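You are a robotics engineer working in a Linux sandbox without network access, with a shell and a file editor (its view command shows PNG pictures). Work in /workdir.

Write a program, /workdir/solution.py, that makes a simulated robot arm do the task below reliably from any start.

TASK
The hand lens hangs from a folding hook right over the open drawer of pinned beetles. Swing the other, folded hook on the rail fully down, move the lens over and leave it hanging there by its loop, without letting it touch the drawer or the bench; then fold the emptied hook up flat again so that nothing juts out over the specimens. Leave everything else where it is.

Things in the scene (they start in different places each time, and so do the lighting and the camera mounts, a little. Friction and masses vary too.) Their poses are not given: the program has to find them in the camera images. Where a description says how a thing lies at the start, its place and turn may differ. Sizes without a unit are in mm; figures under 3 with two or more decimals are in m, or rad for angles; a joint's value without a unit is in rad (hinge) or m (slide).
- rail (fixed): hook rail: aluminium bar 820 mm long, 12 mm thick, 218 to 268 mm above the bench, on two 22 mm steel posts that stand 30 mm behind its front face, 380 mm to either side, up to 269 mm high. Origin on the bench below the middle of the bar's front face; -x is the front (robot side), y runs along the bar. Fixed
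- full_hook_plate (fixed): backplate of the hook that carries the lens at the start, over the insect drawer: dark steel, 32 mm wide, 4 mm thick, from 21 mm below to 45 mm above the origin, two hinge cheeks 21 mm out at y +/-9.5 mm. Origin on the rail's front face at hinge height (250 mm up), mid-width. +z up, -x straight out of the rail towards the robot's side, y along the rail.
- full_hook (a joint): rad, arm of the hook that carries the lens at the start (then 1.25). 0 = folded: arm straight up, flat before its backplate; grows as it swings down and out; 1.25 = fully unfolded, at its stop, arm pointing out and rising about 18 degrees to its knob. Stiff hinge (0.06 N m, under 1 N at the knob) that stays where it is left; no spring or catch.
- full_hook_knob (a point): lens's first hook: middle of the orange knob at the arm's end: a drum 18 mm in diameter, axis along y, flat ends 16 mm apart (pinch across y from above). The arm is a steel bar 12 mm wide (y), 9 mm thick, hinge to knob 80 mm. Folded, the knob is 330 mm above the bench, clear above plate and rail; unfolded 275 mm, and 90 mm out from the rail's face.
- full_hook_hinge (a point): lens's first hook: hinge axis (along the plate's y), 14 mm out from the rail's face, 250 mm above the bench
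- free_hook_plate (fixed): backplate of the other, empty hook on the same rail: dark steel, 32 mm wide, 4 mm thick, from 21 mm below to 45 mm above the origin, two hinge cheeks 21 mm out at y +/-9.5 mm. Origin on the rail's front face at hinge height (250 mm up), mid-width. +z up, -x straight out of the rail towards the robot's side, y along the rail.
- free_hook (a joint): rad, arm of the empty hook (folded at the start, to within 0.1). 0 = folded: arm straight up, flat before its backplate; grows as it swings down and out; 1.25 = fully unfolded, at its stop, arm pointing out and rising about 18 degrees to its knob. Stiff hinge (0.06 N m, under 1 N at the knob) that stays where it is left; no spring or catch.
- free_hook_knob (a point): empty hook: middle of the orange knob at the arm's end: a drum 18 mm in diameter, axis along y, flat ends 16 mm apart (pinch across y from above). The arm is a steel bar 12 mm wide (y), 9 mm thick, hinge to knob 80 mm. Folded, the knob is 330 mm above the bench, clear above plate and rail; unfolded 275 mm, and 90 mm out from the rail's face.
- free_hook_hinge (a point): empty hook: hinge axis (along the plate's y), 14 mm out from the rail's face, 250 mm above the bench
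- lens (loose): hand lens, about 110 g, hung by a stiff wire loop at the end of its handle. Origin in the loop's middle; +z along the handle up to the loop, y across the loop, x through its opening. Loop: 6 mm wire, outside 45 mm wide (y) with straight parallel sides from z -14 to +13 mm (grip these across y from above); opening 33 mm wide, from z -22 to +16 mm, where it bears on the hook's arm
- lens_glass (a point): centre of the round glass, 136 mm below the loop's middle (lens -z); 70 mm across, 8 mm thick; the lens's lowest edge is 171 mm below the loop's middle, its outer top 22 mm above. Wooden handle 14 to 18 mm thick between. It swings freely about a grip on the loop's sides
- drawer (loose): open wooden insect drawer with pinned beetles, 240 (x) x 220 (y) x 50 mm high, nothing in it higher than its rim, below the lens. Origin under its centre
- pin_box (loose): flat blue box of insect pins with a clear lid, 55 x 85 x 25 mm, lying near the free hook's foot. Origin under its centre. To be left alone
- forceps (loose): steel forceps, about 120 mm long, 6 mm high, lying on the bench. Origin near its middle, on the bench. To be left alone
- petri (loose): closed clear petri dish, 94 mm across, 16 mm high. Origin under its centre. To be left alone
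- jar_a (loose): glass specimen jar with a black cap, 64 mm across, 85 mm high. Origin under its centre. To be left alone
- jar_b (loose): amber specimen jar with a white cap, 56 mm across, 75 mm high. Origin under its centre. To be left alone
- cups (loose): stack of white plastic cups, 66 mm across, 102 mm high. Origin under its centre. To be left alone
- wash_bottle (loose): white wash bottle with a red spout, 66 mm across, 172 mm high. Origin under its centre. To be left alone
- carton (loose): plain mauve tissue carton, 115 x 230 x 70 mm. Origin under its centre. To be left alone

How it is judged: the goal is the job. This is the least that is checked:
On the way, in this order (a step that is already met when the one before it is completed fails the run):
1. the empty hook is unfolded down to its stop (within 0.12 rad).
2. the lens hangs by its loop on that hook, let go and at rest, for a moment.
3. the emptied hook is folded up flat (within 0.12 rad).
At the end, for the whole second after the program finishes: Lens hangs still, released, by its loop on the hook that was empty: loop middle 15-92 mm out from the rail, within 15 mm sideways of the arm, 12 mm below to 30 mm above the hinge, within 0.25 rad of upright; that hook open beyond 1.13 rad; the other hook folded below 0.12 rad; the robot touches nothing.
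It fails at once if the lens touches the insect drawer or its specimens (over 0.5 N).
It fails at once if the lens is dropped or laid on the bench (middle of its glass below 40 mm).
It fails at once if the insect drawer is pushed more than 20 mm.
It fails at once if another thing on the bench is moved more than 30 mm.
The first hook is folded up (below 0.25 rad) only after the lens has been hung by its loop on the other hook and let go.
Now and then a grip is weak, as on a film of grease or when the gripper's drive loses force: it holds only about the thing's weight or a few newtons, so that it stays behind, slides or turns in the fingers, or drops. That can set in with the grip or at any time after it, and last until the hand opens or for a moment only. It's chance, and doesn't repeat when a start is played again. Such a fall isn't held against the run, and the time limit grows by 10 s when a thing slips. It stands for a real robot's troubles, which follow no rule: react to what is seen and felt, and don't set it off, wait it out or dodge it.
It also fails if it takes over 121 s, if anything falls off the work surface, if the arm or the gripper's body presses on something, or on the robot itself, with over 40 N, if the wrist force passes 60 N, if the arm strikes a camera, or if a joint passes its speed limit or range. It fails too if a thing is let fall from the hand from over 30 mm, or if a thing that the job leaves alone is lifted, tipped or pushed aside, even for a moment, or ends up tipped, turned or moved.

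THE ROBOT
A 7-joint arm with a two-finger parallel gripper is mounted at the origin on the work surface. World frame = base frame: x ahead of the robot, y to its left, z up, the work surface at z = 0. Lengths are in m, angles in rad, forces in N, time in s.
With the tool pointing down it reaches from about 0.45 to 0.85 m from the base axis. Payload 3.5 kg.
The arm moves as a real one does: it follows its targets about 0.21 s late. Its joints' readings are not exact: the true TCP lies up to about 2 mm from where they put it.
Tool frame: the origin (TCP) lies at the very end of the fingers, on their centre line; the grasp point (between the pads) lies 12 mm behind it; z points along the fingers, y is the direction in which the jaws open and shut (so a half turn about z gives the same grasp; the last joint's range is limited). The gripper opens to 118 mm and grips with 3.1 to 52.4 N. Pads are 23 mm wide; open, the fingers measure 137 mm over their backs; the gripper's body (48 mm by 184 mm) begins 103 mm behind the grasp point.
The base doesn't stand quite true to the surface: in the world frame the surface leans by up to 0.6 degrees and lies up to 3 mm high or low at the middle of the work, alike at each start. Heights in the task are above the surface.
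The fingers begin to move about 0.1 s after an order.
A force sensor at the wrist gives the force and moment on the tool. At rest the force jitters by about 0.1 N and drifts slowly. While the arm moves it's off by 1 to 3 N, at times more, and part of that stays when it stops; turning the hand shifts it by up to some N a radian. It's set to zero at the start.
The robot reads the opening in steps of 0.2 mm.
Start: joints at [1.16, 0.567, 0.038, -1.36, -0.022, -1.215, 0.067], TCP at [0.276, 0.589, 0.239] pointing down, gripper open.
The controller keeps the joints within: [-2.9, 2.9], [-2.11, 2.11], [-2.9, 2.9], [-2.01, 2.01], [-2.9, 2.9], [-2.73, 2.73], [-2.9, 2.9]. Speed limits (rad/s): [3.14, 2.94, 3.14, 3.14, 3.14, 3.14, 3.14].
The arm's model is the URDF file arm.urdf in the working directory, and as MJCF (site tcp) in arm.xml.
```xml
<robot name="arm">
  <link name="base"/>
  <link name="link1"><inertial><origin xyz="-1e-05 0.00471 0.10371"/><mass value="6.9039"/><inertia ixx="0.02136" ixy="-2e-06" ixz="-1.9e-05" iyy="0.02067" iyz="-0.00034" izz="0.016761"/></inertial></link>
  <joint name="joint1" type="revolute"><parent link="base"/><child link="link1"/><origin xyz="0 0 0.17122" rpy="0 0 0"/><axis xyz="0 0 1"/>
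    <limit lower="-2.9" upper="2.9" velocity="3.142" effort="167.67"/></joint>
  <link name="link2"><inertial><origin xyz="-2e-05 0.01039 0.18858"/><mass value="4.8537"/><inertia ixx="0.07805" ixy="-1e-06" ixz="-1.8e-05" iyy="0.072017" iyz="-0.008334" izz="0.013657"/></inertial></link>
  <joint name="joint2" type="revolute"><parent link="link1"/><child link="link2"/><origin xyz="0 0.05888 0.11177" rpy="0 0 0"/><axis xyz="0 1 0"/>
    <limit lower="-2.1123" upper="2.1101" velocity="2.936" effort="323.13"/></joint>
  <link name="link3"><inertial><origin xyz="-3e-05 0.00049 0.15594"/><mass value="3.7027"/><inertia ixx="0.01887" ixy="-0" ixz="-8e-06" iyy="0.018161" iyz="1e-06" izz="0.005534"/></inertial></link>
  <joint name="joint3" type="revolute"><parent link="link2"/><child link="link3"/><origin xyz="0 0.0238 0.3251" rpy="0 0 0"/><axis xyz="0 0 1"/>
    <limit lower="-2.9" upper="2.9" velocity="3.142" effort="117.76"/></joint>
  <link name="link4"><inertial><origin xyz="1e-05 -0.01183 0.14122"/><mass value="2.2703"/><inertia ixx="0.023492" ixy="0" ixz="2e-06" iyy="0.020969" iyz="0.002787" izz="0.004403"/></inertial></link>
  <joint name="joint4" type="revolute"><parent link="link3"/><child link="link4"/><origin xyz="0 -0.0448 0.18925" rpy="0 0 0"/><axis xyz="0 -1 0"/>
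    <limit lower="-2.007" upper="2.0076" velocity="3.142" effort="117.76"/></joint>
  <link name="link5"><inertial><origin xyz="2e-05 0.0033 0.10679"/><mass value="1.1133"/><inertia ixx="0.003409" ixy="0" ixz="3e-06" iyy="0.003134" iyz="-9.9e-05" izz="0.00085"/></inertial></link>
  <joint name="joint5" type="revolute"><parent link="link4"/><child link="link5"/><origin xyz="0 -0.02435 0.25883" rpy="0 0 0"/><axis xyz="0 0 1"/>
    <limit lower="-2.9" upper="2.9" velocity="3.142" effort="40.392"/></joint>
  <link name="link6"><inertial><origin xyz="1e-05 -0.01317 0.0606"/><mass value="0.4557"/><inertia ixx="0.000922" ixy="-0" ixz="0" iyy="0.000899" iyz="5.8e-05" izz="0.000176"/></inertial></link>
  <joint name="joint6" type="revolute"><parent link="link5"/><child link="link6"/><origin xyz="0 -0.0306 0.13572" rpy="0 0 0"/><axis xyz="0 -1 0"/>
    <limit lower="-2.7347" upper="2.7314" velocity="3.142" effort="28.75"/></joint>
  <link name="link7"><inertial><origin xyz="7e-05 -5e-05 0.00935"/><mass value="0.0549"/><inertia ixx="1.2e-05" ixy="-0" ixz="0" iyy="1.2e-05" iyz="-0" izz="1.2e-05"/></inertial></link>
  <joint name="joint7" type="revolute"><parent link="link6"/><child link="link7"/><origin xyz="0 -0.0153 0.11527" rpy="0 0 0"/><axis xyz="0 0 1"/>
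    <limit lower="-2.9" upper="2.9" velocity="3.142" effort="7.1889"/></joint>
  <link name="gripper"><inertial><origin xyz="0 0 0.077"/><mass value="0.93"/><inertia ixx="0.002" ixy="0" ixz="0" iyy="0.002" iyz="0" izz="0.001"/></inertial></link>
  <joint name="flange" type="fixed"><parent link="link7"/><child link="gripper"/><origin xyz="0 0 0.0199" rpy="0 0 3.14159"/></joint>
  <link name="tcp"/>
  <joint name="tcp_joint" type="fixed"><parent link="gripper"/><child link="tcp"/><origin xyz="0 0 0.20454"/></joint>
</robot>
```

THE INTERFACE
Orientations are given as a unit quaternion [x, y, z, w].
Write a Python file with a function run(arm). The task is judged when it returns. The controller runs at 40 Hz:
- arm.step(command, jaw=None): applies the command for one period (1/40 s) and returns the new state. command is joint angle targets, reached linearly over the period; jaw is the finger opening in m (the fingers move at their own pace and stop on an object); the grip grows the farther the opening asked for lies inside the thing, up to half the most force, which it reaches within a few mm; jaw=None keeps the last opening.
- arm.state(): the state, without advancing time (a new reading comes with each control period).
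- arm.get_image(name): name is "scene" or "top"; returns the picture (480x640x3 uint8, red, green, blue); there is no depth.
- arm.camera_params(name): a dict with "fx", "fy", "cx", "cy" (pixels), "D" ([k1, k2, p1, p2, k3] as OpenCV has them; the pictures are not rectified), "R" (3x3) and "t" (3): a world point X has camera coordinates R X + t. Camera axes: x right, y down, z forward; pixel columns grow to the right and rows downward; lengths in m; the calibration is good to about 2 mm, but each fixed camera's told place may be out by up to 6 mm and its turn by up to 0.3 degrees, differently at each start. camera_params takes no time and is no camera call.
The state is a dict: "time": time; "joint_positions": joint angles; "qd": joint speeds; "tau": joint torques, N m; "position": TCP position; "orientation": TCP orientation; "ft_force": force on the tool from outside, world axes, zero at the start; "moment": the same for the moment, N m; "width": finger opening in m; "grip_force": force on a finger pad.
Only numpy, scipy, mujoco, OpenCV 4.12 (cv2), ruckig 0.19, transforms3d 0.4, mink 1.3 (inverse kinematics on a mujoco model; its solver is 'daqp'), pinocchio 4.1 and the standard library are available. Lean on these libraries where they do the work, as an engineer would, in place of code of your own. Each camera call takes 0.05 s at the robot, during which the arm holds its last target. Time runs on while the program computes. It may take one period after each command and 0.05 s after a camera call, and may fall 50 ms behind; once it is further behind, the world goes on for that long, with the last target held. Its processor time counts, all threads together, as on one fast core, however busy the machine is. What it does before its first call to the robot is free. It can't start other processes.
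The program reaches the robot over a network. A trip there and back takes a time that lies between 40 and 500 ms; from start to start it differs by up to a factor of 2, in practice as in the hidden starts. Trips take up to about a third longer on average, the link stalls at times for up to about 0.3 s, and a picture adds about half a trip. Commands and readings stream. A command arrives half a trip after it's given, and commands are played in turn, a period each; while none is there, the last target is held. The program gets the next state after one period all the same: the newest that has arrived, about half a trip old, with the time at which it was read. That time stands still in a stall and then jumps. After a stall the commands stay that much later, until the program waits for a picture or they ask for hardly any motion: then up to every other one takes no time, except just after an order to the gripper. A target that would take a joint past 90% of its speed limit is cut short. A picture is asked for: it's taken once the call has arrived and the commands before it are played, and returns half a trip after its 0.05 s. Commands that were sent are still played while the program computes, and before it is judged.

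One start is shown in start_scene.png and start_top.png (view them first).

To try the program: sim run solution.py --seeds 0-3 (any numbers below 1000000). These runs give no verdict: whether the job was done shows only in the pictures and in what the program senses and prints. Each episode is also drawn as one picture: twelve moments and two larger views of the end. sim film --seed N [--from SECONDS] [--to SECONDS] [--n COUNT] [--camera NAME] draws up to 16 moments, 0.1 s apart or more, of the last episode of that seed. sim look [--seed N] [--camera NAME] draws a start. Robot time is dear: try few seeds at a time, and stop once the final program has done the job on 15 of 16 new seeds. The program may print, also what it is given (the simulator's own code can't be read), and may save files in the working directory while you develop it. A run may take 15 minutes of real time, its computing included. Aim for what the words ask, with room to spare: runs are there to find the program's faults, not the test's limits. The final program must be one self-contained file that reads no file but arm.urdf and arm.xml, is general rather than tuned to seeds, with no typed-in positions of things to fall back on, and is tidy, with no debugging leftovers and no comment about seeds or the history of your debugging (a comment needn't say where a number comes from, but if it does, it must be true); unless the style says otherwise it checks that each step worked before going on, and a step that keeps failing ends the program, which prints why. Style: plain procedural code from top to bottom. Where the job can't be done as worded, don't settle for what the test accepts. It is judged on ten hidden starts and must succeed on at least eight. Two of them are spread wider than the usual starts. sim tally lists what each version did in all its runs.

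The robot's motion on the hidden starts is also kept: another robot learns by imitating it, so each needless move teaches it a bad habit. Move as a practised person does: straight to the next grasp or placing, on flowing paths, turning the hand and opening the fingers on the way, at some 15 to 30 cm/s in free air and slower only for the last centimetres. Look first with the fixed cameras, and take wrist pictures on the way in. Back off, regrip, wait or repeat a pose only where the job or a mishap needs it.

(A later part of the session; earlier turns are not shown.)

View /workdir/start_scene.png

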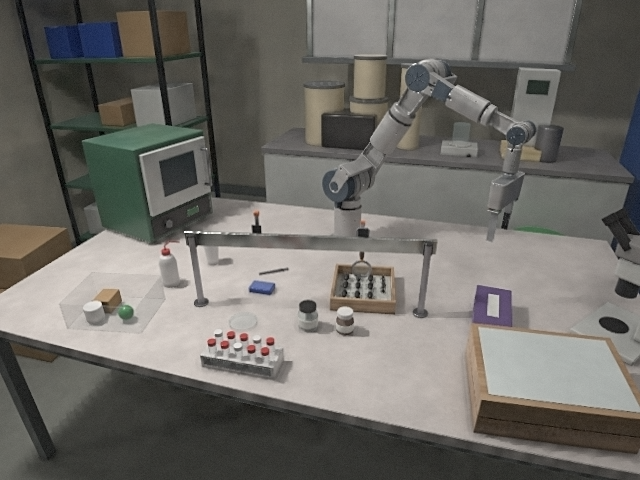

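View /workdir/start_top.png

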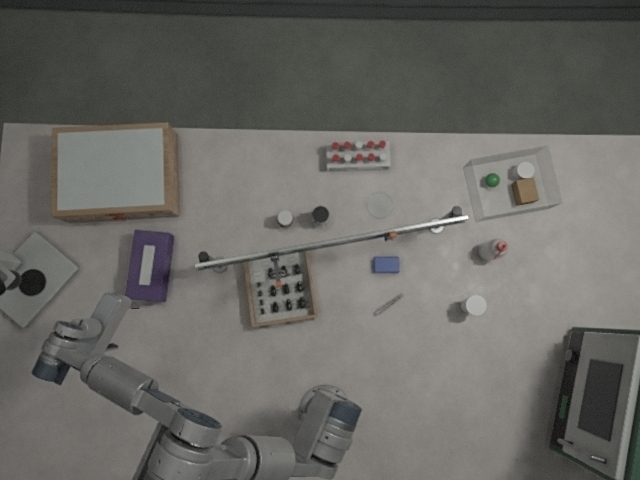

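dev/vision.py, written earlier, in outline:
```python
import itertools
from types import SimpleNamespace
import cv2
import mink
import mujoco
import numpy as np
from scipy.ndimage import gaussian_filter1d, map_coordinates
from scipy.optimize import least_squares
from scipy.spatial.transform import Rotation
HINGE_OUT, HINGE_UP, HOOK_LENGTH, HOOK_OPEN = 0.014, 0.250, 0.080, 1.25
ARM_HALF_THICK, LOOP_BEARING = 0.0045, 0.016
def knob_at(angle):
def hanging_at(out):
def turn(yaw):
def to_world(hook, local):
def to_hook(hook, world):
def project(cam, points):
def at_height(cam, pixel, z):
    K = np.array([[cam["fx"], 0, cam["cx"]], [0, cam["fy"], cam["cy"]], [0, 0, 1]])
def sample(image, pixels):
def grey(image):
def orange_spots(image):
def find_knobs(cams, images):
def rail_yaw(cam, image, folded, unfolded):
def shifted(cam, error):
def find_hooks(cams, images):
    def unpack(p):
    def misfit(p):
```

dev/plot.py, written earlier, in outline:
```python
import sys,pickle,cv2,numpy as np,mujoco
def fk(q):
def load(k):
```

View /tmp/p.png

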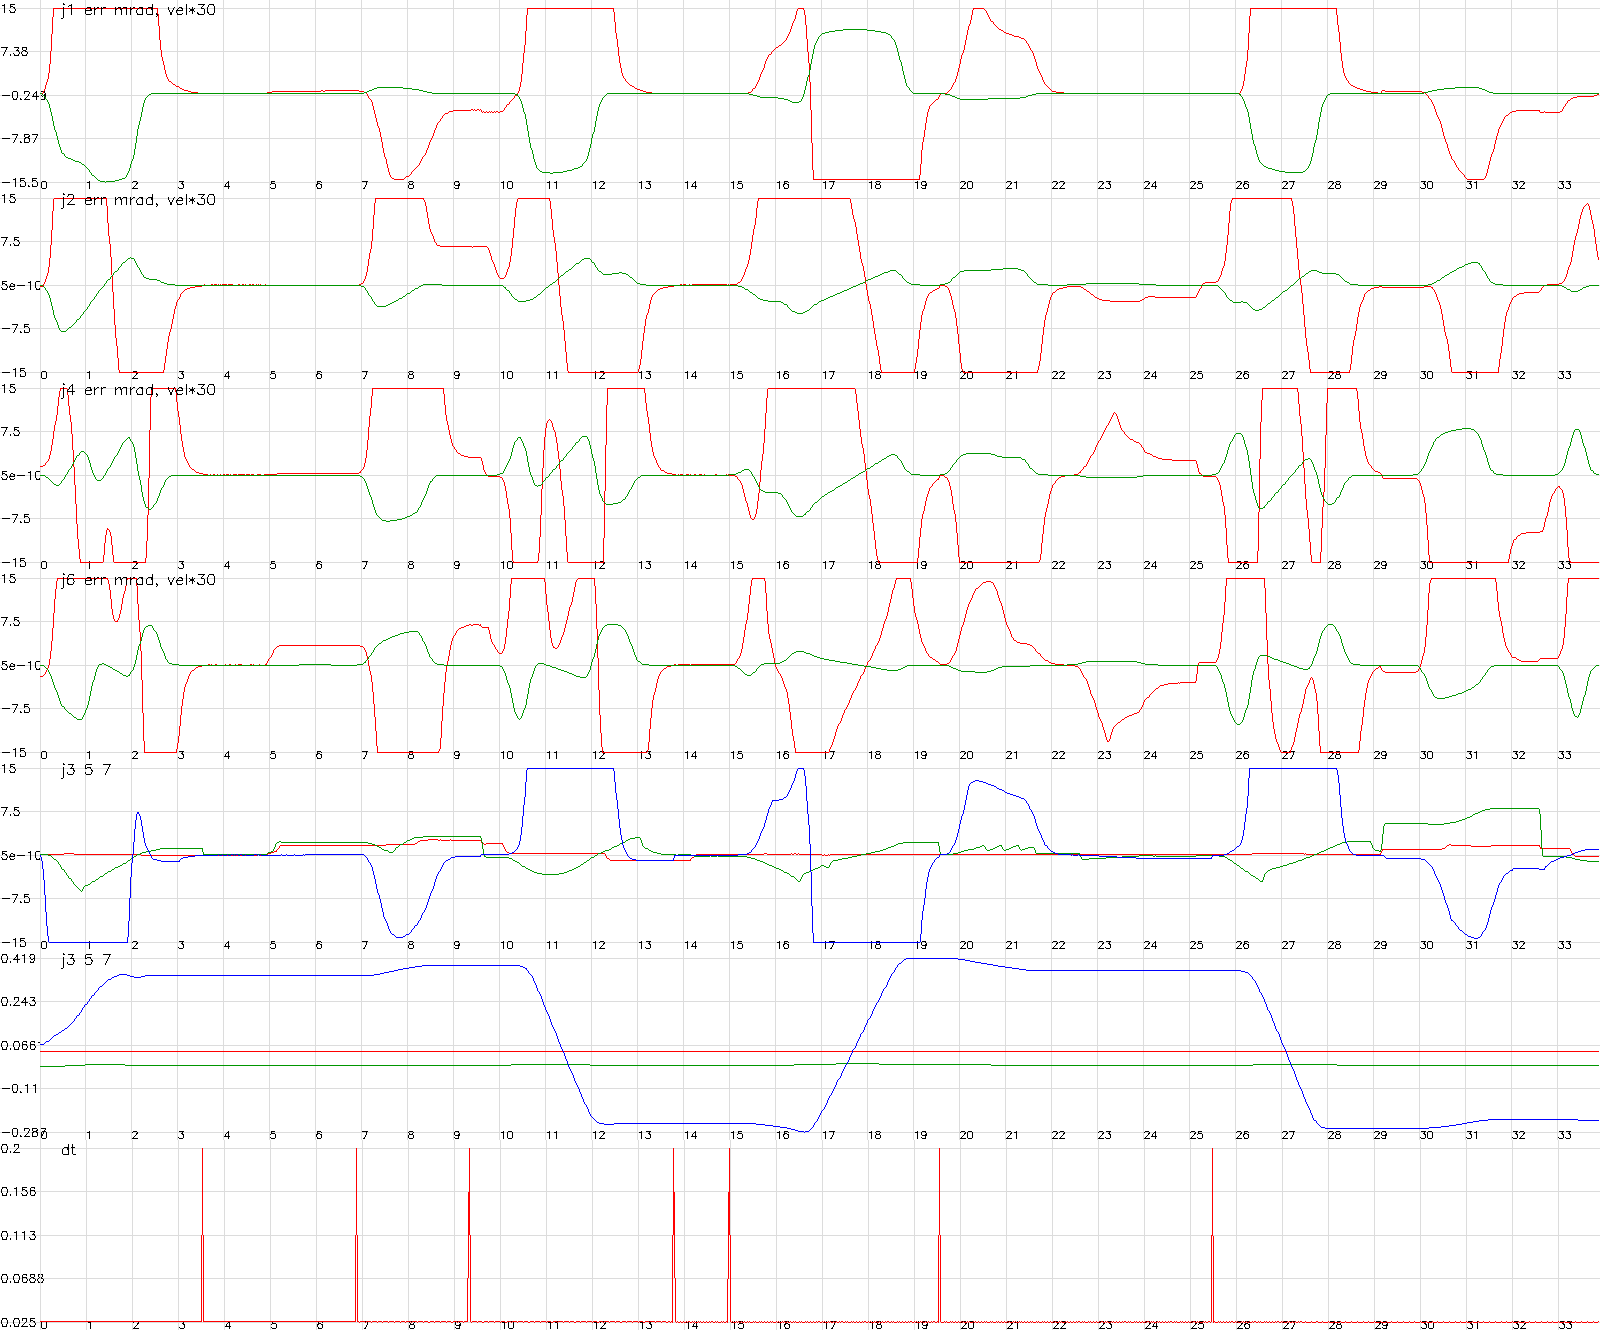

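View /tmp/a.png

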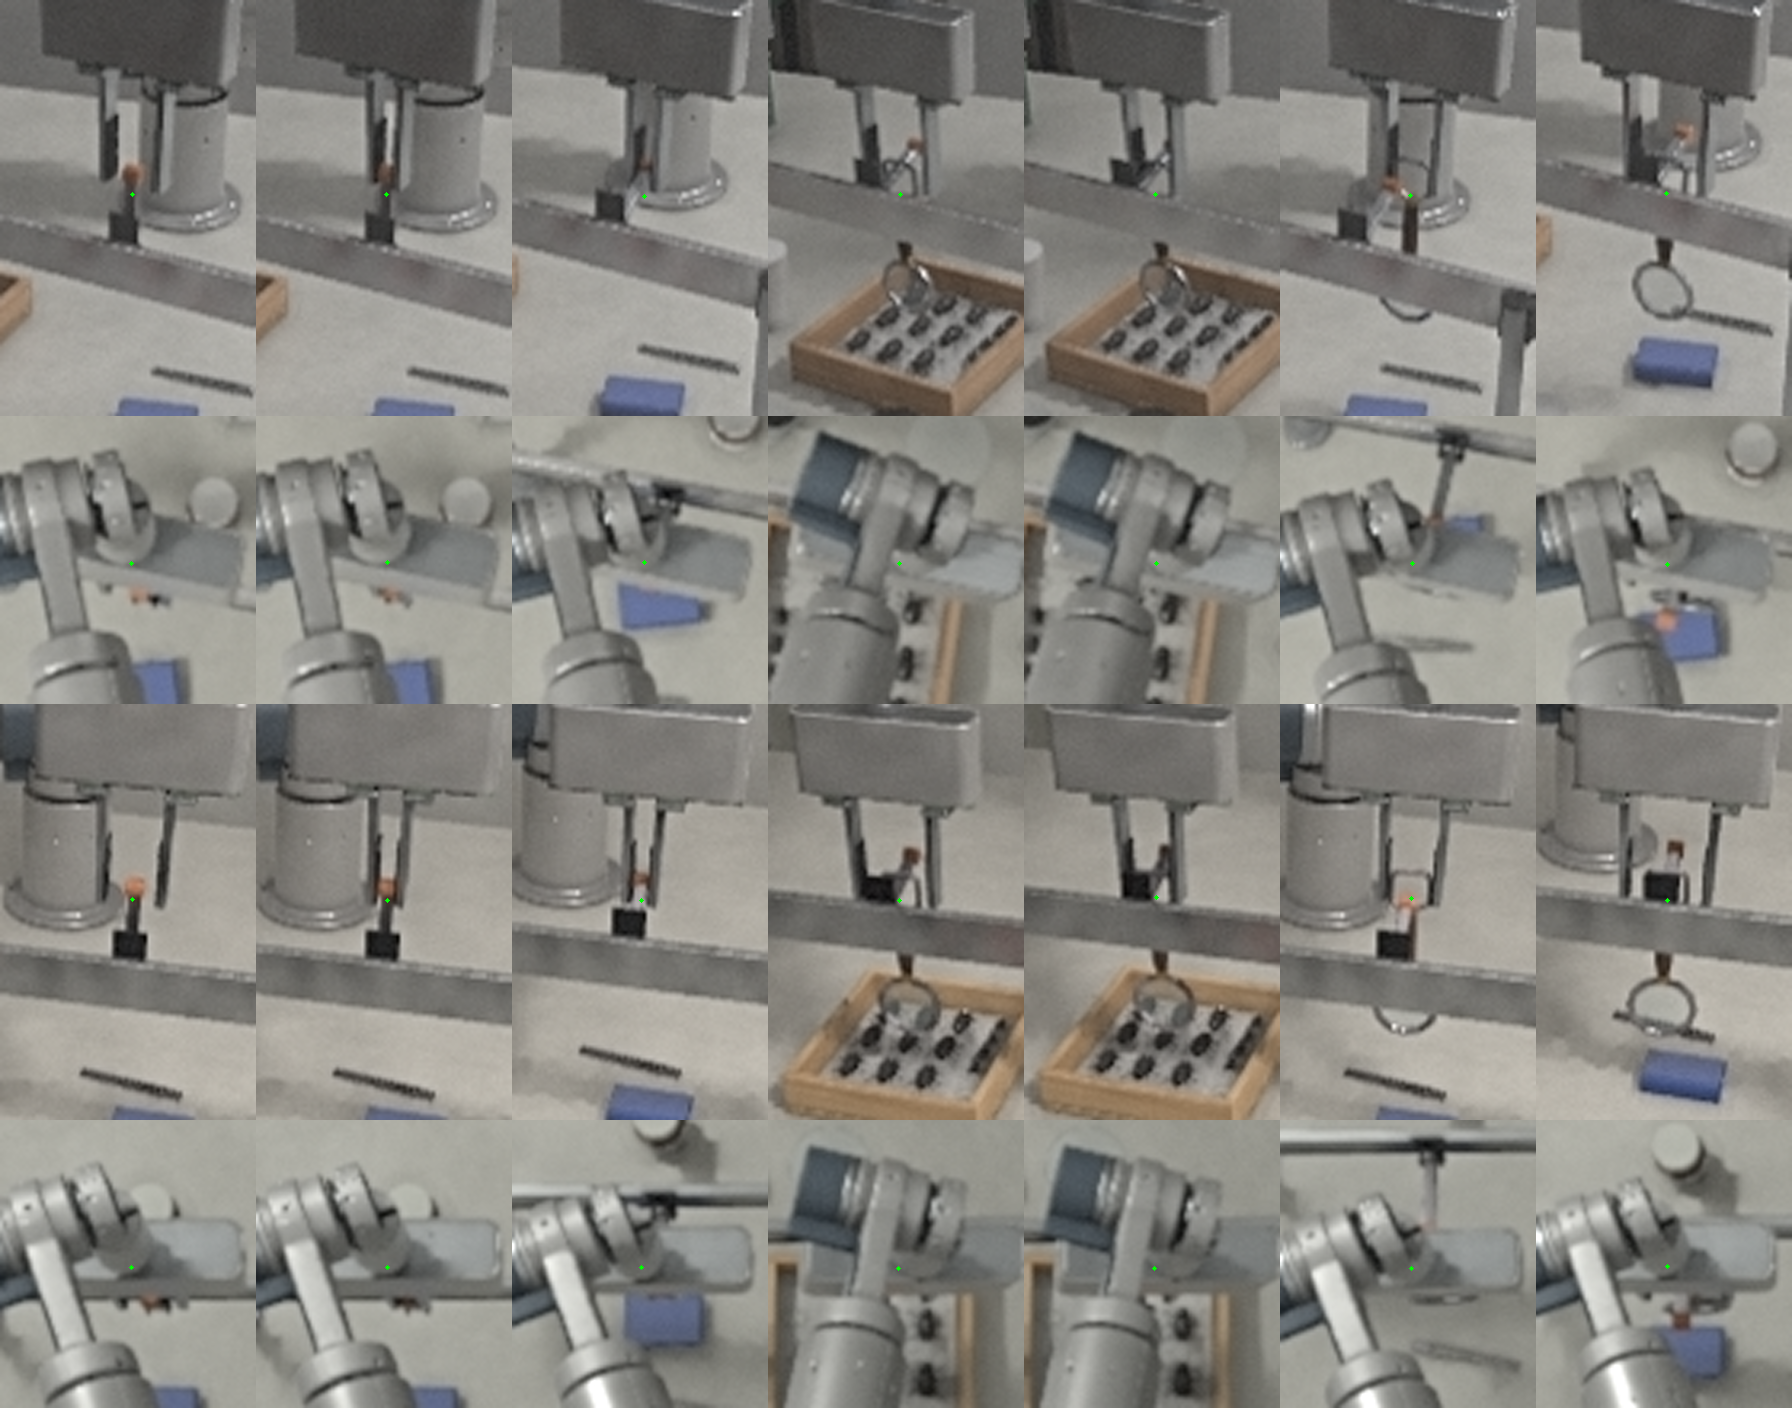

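```bash
cd /workdir; cat > dev/a3.py <<'E'
import sys,pickle;sys.path.insert(0,'dev')
from vision import *
rows=[[],[],[],[]]
for i in range(5):
    d=pickle.load(open(f'data/s{i}.pkl','rb'));s=d['s'];R=Rotation.from_quat(s['orientation']).as_matrix()
    box=np.array([[x,y,z] for x in(-.024,.024) for y in(-.092,.092) for z in(-.115,-.195)]+[[x,y,0] for x in(-.0115,.0115) for y in(-.059,.059)])@R.T+s['position']
    a=np.linspace(0,6.28,24);base=np.stack([.1*np.cos(a),.1*np.sin(a),0*a],1)
    for r,(n,P) in enumerate((('scene',box),('scene',base),('top',box),('top',base))):
        px=project(d[n+'_p'],P);o=px.mean(0).astype(int)-[42,42]
        im=cv2.resize(d[n][0][o[1]:o[1]+84,o[0]:o[0]+84,::-1],None,fx=4,fy=4,interpolation=cv2.INTER_CUBIC)
        for p in px: cv2.circle(im,tuple(((p-o+.5)*4).astype(int).tolist()),1,(0,255,0),-1)
        rows[r].append(im)
cv2.imwrite('/tmp/a.png',np.vstack([np.hstack(r) for r in rows]))
E
python dev/a3.py; python - <<'E'
import sys;sys.path.insert(0,'/workdir/dev')
from plot import *
np.set_printoptions(precision=2,suppress=True,linewidth=160)
for k in ('179701','268479'):
    d=load(k)
    for i in range(192,222): print(i,round(d['jaw'][i]*1e3,2),round(d['width'][i]*1e3,2),round(d['grip_force'][i],1),d['ft_force'][i],(d['position']-d['cmd'])[i]*1e3)
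E
python dev/plot.py 179701
```

View /tmp/a.png

View /tmp/p.png

```text
192 22.37 28.36 0.0 [ 0.67 -0.92 -0.11] [ 0.   -0.02  0.  ]
193 21.93 28.01 0.0 [ 0.72 -0.9  -0.07] [ 0.   -0.03  0.  ]
194 21.49 27.49 0.0 [ 0.65 -0.97 -0.02] [ 0.   -0.02 -0.  ]
195 21.05 27.14 0.0 [ 0.68 -1.   -0.11] [-0.   -0.02 -0.01]
196 20.61 26.62 0.0 [ 0.66 -0.9  -0.05] [ 0.   -0.02  0.  ]
197 20.17 26.27 0.0 [ 0.61 -1.01 -0.04] [-0.   -0.02 -0.01]
198 19.73 25.75 0.0 [ 0.7  -0.98  0.04] [-0.   -0.02  0.  ]
199 19.29 25.4 0.0 [ 0.7  -1.04 -0.13] [-0.   -0.02 -0.  ]
200 18.85 24.88 0.0 [ 0.76 -0.92  0.03] [-0.   -0.02  0.  ]
201 18.41 24.53 0.0 [ 0.75 -0.84 -0.16] [ 0.   -0.01  0.  ]
202 17.97 24.01 0.0 [ 0.64 -0.86  0.  ] [ 0.   -0.02  0.01]
203 17.53 23.49 0.0 [ 0.66 -0.87  0.01] [-0.   -0.02  0.  ]
204 17.08 23.14 0.0 [ 0.8  -1.   -0.09] [-0.   -0.02  0.  ]
205 16.64 22.62 0.0 [ 0.56 -0.93 -0.14] [ 0.   -0.02  0.01]
206 16.2 22.27 0.0 [ 0.77 -0.97  0.05] [ 0.   -0.02 -0.  ]
207 15.76 21.75 0.0 [ 0.68 -0.94  0.04] [ 0.   -0.02  0.01]
208 15.32 21.4 0.0 [ 0.64 -0.85  0.  ] [ 0.   -0.03 -0.  ]
209 14.88 20.88 0.0 [ 0.76 -1.04 -0.08] [-0.   -0.02 -0.  ]
210 14.44 20.53 1.0 [ 0.07 -2.56  0.08] [-0.01 -0.11  0.  ]
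211 14.0 20.01 1.3 [-0.58 -3.32 -0.12] [ 0.01 -0.3   0.02]
212 14.0 19.66 1.6 [-0.49 -3.8  -0.52] [ 0.05 -0.5   0.04]
213 14.0 19.14 2.2 [-1.05 -4.76 -0.8 ] [ 0.07 -0.68  0.05]
214 14.0 18.79 2.7 [-0.96 -5.73 -1.19] [ 0.1  -0.86  0.06]
215 14.0 18.27 2.7 [-1.12 -6.16 -1.5 ] [ 0.14 -1.09  0.07]
216 14.0 17.92 3.0 [-1.23 -6.54 -1.45] [ 0.18 -1.29  0.08]
217 14.0 17.4 3.0 [-0.97 -7.    0.61] [ 0.14 -1.52  0.05]
218 14.0 17.05 3.2 [-1.29 -7.45  2.07] [ 0.1  -1.72  0.02]
219 14.0 16.53 3.7 [-2.1  -7.81  2.71] [ 0.11 -1.92  0.02]
220 14.0 16.18 4.0 [-2.1  -8.41  2.7 ] [ 0.13 -2.12  0.02]
221 14.0 15.83 24.3 [-2.31 -7.3   2.73] [ 0.15 -2.19  0.02]
192 17.97 23.14 0.0 [-0.21 -0.11 -0.12] [-0.    0.01 -0.  ]
193 17.53 22.62 0.0 [-0.32 -0.19 -0.15] [-0.01  0.01 -0.  ]
194 17.08 22.27 0.0 [-0.21 -0.13 -0.22] [-0.01  0.    0.  ]
195 16.64 21.75 0.0 [-0.28 -0.3  -0.08] [-0.01  0.    0.01]
196 16.2 21.4 0.5 [-0.38  0.37 -0.06] [-0.01  0.04 -0.  ]
197 15.76 20.88 1.4 [-0.06  2.85  0.04] [-0.01  0.16  0.01]
198 15.32 20.53 2.7 [-1.14  4.87  0.73] [0.06 0.29 0.  ]
199 14.88 20.18 3.6 [-1.48  6.89  1.23] [0.15 0.43 0.  ]
200 14.44 19.66 4.7 [-1.79  9.11  2.01] [0.24 0.57 0.01]
201 14.0 19.31 5.7 [-1.76 11.13  2.4 ] [0.34 0.71 0.01]
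202 14.0 18.79 6.7 [-2.53 13.07  2.84] [0.45 0.85 0.01]
203 14.0 18.44 7.7 [-2.69 15.12  3.38] [0.56 0.99 0.02]
204 14.0 17.92 8.2 [-2.46 16.37  3.53] [0.64 1.17 0.01]
205 14.0 17.57 8.4 [-2.41 16.49  4.43] [ 0.65  1.38 -0.  ]
206 14.0 17.23 8.7 [-2.53 17.05  4.94] [ 0.64  1.58 -0.02]
207 14.0 16.7 8.7 [-2.34 16.97  5.57] [ 0.63  1.81 -0.02]
208 14.0 16.36 8.9 [-2.43 17.52  6.09] [ 0.63  2.01 -0.02]
209 14.0 15.83 15.6 [-2.41 17.89  6.57] [ 0.63  2.2  -0.03]
210 14.0 15.83 26.2 [-2.39 16.42  6.92] [ 0.63  2.21 -0.04]
211 14.0 15.83 26.2 [-2.21 16.16  6.9 ] [ 0.62  2.23 -0.03]
212 14.0 15.83 26.2 [-2.37 16.31  7.11] [ 0.62  2.22 -0.04]
213 14.0 15.83 26.2 [-2.26 16.14  7.04] [ 0.62  2.22 -0.03]
214 14.0 15.83 26.2 [-2.47 16.14  7.12] [ 0.62  2.22 -0.03]
215 14.0 15.83 26.2 [-2.35 16.22  7.04] [ 0.62  2.22 -0.03]
216 14.0 15.83 26.2 [-2.32 16.28  7.11] [ 0.62  2.22 -0.04]
217 14.0 15.83 26.2 [-2.23 16.21  7.09] [ 0.63  2.22 -0.03]
218 14.0 15.83 26.2 [-2.3  16.23  7.12] [ 0.62  2.23 -0.03]
219 14.0 15.83 26.2 [-2.44 16.2   7.07] [ 0.62  2.23 -0.03]
220 14.0 15.83 26.2 [-2.22 16.17  7.19] [ 0.63  2.22 -0.03]
221 14.0 15.83 26.2 [-2.41 16.27  7.01] [ 0.63  2.22 -0.03]
```

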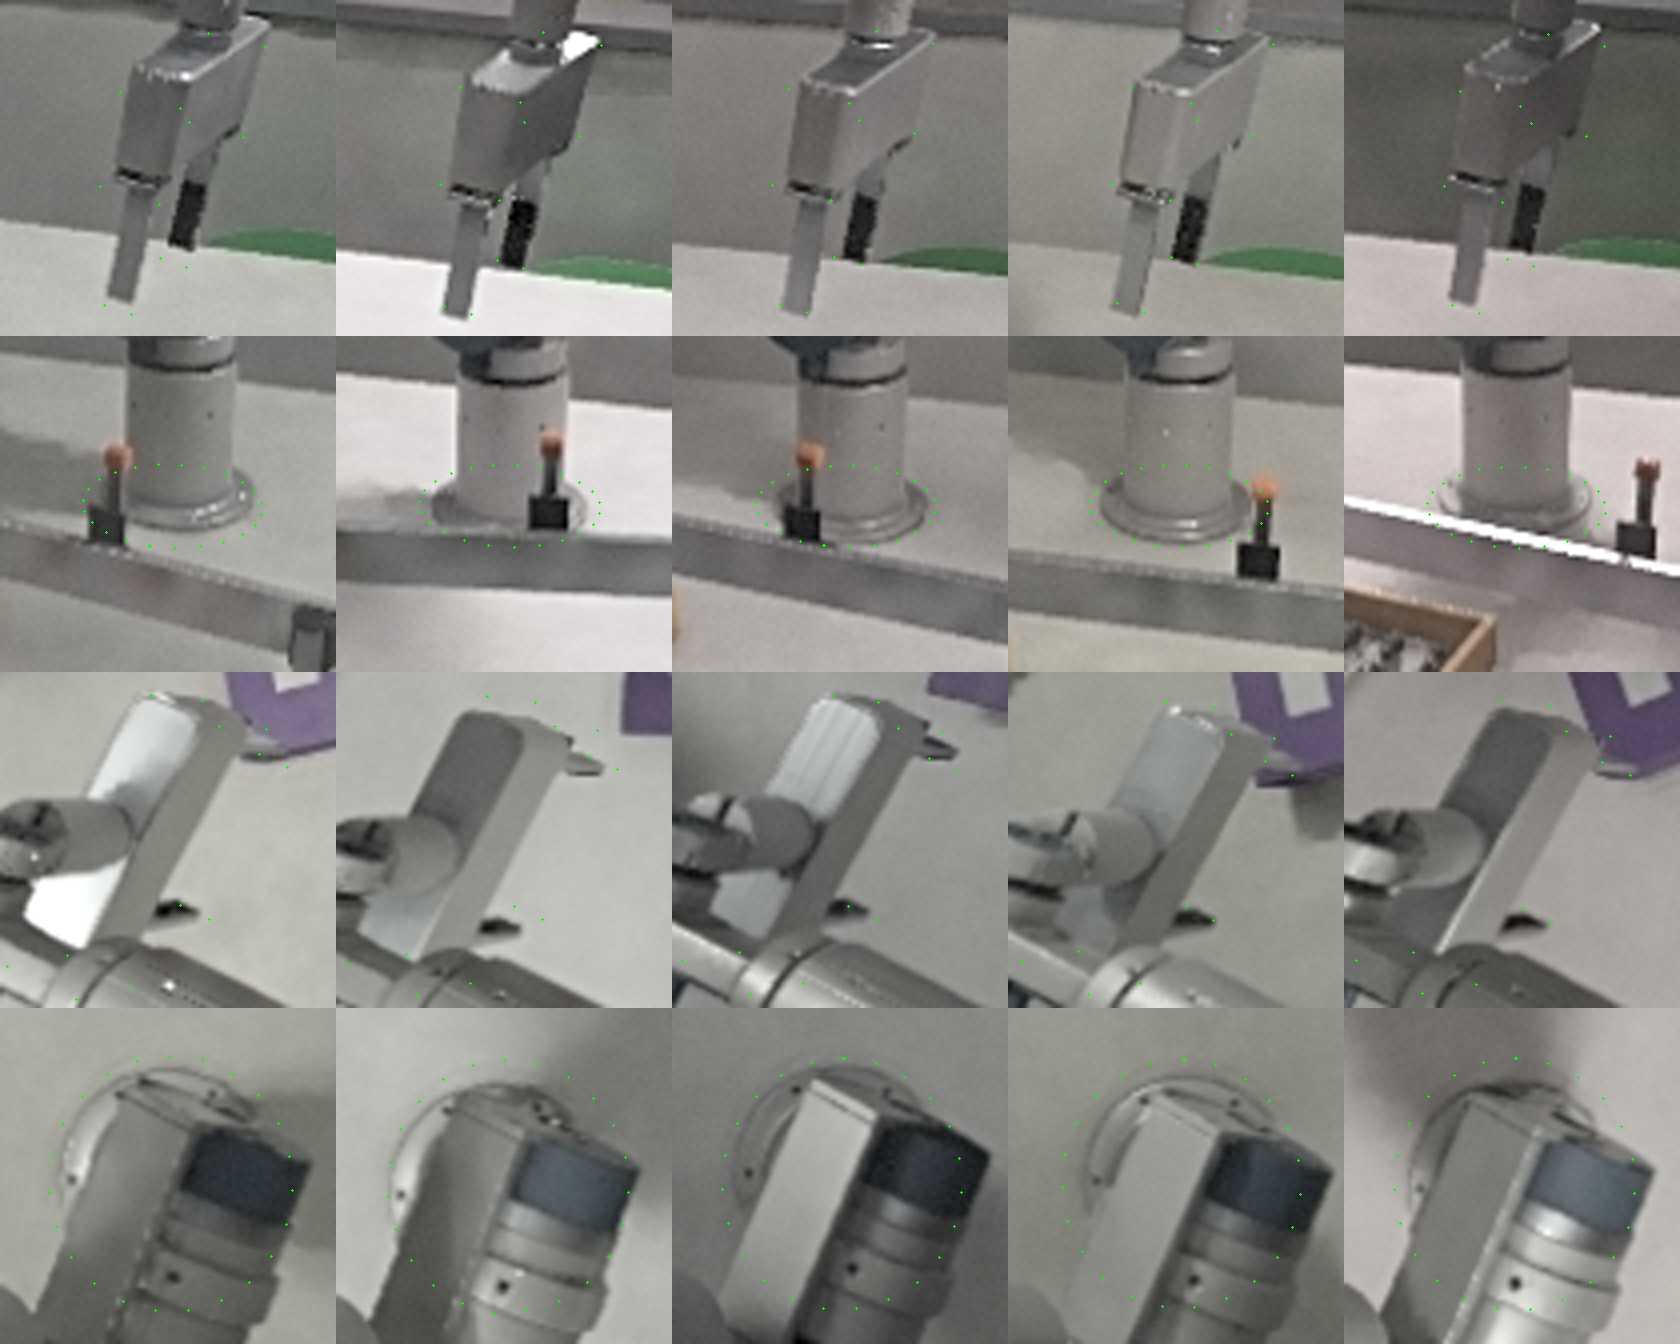

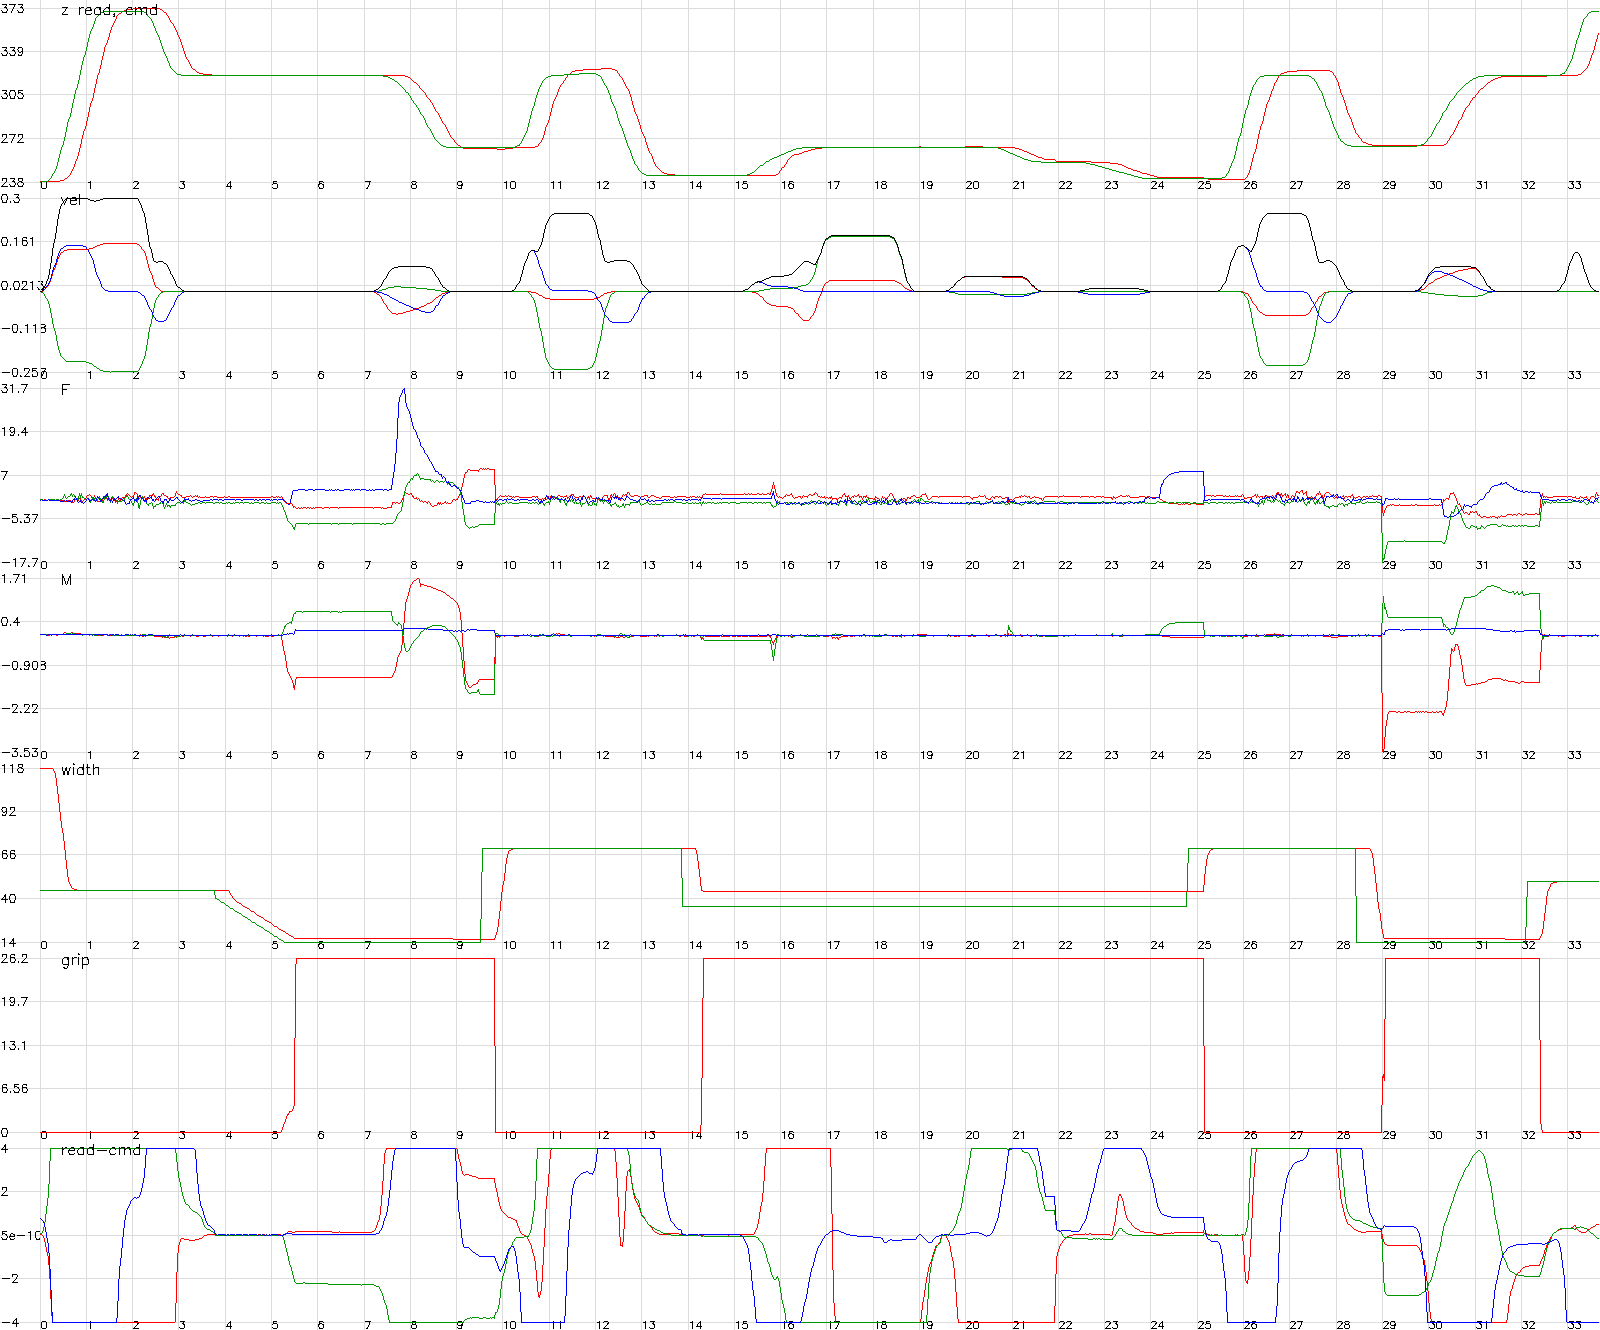

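```bash
cd /workdir; cat > dev/p4.py <<'E'
import sys,pickle,glob,time;sys.path.insert(0,'dev')
import vision
from vision import *
np.set_printoptions(precision=1,suppress=True,linewidth=160)
def hidden(eye,pts,lo,hi):
    a,b=(np.array(lo)-pts)/(eye-pts),(np.array(hi)-pts)/(eye-pts)
    enter,leave=np.minimum(a,b).max(-1),np.maximum(a,b).min(-1)
    return (leave>np.maximum(enter,0)+.001)
def dashes(a,b,step=.005):
    p=np.linspace(a,b,max(2,round(np.linalg.norm(np.subtract(a,b))/step)+1));return np.stack([p[:-1],p[1:]],1)
def hand(width,eye):
    w=width/2
    boxes=[([-.024,-.092,-.195],[.024,.092,-.115]),([-.0115,w,-.115],[.0115,w+.0095,0]),([-.0115,-w-.0095,-.115],[.0115,-w,0])]
    E=[]
    for s in(-1,1):
        for z in(-.195,-.115): E+=[dashes([s*.024,-.08,z],[s*.024,.08,z],.01),dashes([-.015,s*.092,z],[.015,s*.092,z])]
        for y in(s*w,s*(w+.0095)):
            E+=[dashes([-.0115,y,0],[.0115,y,0],.003)]+[dashes([x,y,0],[x,y,-.05]) for x in(-.0115,.0115)]
    E=np.concatenate(E);m=E.mean(1)
    return E[~np.any([hidden(eye,m,*b) for b in boxes],0)]
def contrast(g,px):
    mid=px.mean(-2);t=px[...,1,:]-px[...,0,:];n=t[...,::-1]*[1,-1]/np.linalg.norm(t,axis=-1,keepdims=True)
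    return np.sqrt(np.abs(sample(g,mid+.7*n)-sample(g,mid-.7*n))+.01).mean(-1)
def fit(cam,im,s):
    R=Rotation.from_quat(s['orientation']).as_matrix();eye=(-cam['R'].T@cam['t']-s['position'])@R
    E=hand(s['width'],eye);px=project(cam,E@R.T+s['position']);g=grey(im);best=np.zeros(2)
    for r,st in((7,1),(1,.2)):
        a=np.arange(-r,r+1e-6,st);sh=best+np.array(list(itertools.product(a,a)))
        sc=contrast(g,px+sh[:,None,None]);best=sh[sc.argmax()]
        if r==7: q=sc.max()/np.median(sc)
    return best,px,q,E.mean((0,1))@R.T+s['position']
if __name__=='__main__':
  rows=[[],[]]
  for i in range(6):
    d=pickle.load(open(f'data/s{i}.pkl','rb'))
    for r,n in enumerate(('scene','top')):
        t=time.time();b,px,q,_=fit(d[n+'_p'],d[n][0],d['s']);print(i,n,b,fit(d[n+'_p'],d[n][1],d['s'])[0],round(q,2),time.time()-t)
        px=px.mean(1)+b;o=px.mean(0).astype(int)-[30,45]
        im=cv2.resize(d[n][0][o[1]:o[1]+85,o[0]:o[0]+60,::-1],None,fx=5,fy=5,interpolation=cv2.INTER_CUBIC)
        for p in px: cv2.circle(im,tuple(((p-o+.5)*5).astype(int).tolist()),1,(0,255,0),-1)
        rows[r].append(im)
  cv2.imwrite('/tmp/a.png',np.vstack([np.hstack(r) for r in rows]))
E
python dev/p4.py
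```

View /tmp/a.png

```text
0 scene [ 1.2 -4.2] [ 1.2 -4.4] 2.08 0.04349112510681152
0 top [-3.4 -1.6] [-3.4 -1.6] 1.77 0.03637409210205078
1 scene [-0.4 -0. ] [-0.4 -0.2] 1.92 0.039887189865112305
1 top [-5.4  1.6] [-5.4  1.8] 2.21 0.03686165809631348
2 scene [ 1.2 -0.2] [ 1.2 -0.4] 1.94 0.04025530815124512
2 top [-2.4 -2.8] [-2.4 -2.8] 2.01 0.03710579872131348
3 scene [-0.6 -0. ] [-0.6 -0. ] 1.87 0.04078841209411621
3 top [-0.  -0.6] [-0.  -0.6] 1.56 0.03722262382507324
4 scene [-0.4 -3.2] [-0.4 -3.4] 2.03 0.039716482162475586
4 top [-2.2  0.4] [-2.2  0.4] 1.73 0.037322998046875
5 scene [-1.2 -2.2] [-1.2 -2.2] 2.03 0.03998970985412598
5 top [-2.  -0.6] [-2.  -0.6] 1.86 0.037415266036987305
```

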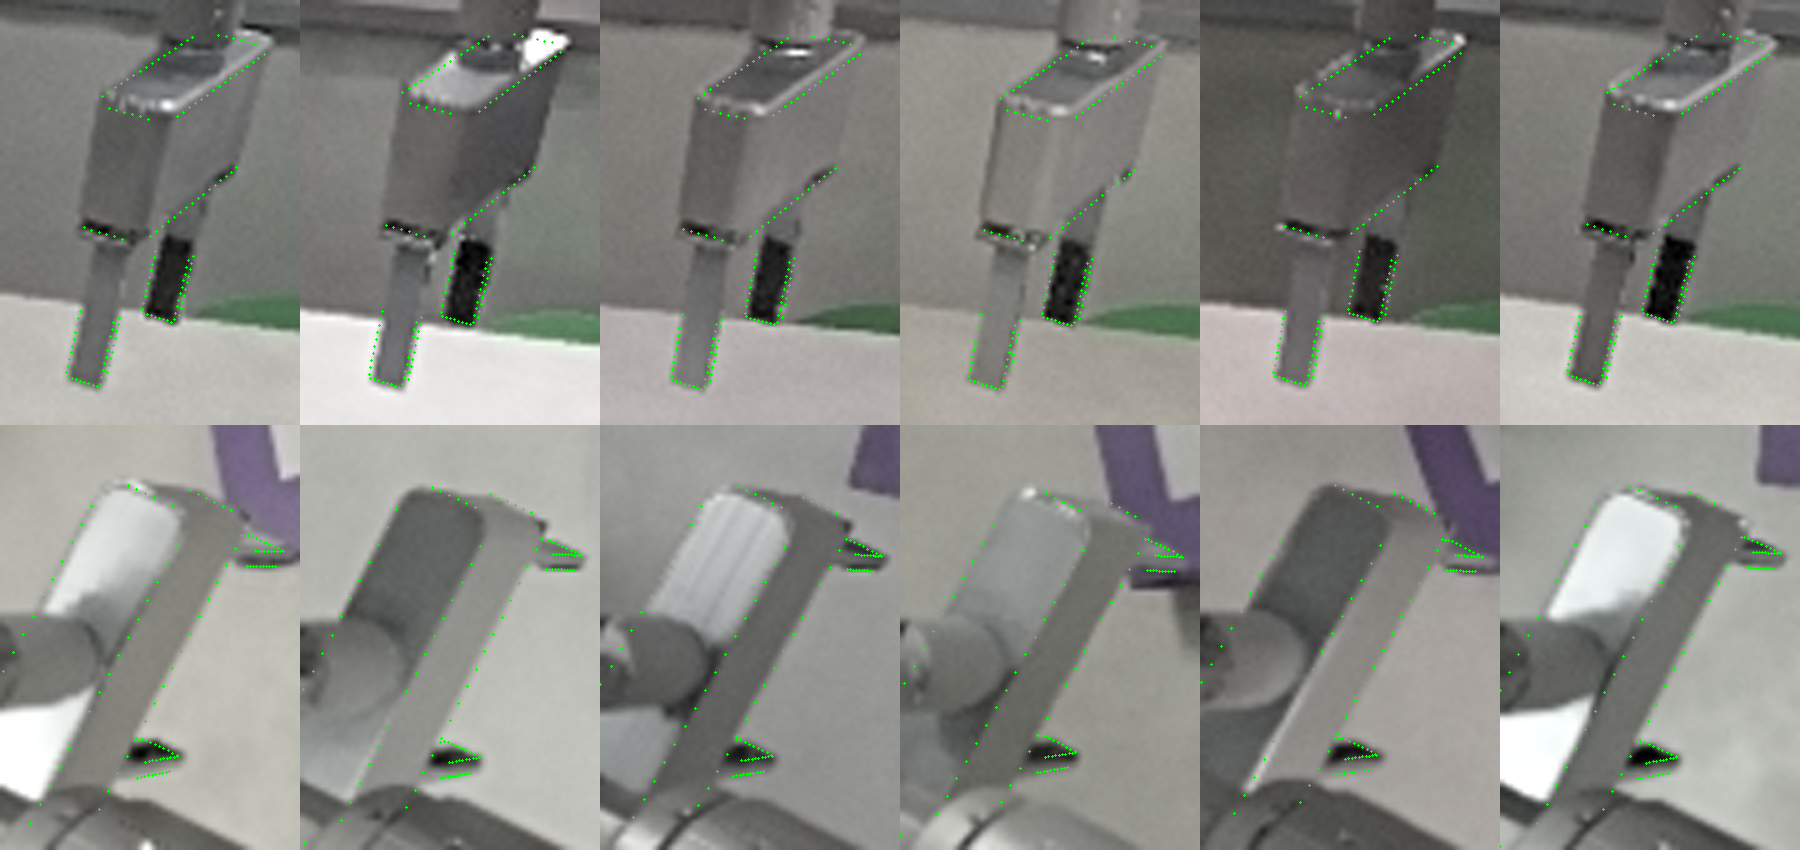

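```bash
cd /workdir; sim film --seed 3 --from 29.5 --to 32.5 --n 16 --camera scene; python - <<'E'
import sys;sys.path.insert(0,'/workdir/dev')
from plot import *
from vision import project
rows=[]
for k in ('179701','268479'):
    d=load(k);print([(n,round(s['time'],1)) for n,i,s,im in d['ims']])
    x,y=project(d['cams']['scene'],d['ims'][14][2]['position']).astype(int)
    rows.append(np.hstack([cv2.resize(d['ims'][i][3][y-25:y+50,x-22:x+22,::-1],None,fx=7,fy=7,interpolation=cv2.INTER_CUBIC) for i in (14,16,17,18,19)]))
cv2.imwrite('/tmp/a.png',np.vstack(rows))
E
```

View /tmp/a.png

```text
picture: /workdir/pics/part_0_3.png
[('scene', 0.3), ('top', 0.6), ('scene', 5.0), ('top', 5.4), ('scene', 9.1), ('top', 9.4), ('scene', 12.2), ('top', 12.6), ('scene', 17.2), ('top', 17.6), ('scene', 19.2), ('top', 19.5), ('scene', 24.3), ('top', 24.6), ('scene', 31.0), ('top', 31.4), ('scene', 40.0), ('scene', 40.4), ('scene', 40.8), ('scene', 41.1)]
[('scene', 0.2), ('top', 0.5), ('scene', 4.4), ('top', 4.7), ('scene', 8.3), ('top', 8.6), ('scene', 11.3), ('top', 11.6), ('scene', 16.4), ('top', 16.6), ('scene', 18.1), ('top', 18.4), ('scene', 23.3), ('top', 23.5), ('scene', 29.8), ('top', 30.0), ('scene', 38.7), ('scene', 39.0), ('scene', 39.3), ('scene', 39.6)]
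```

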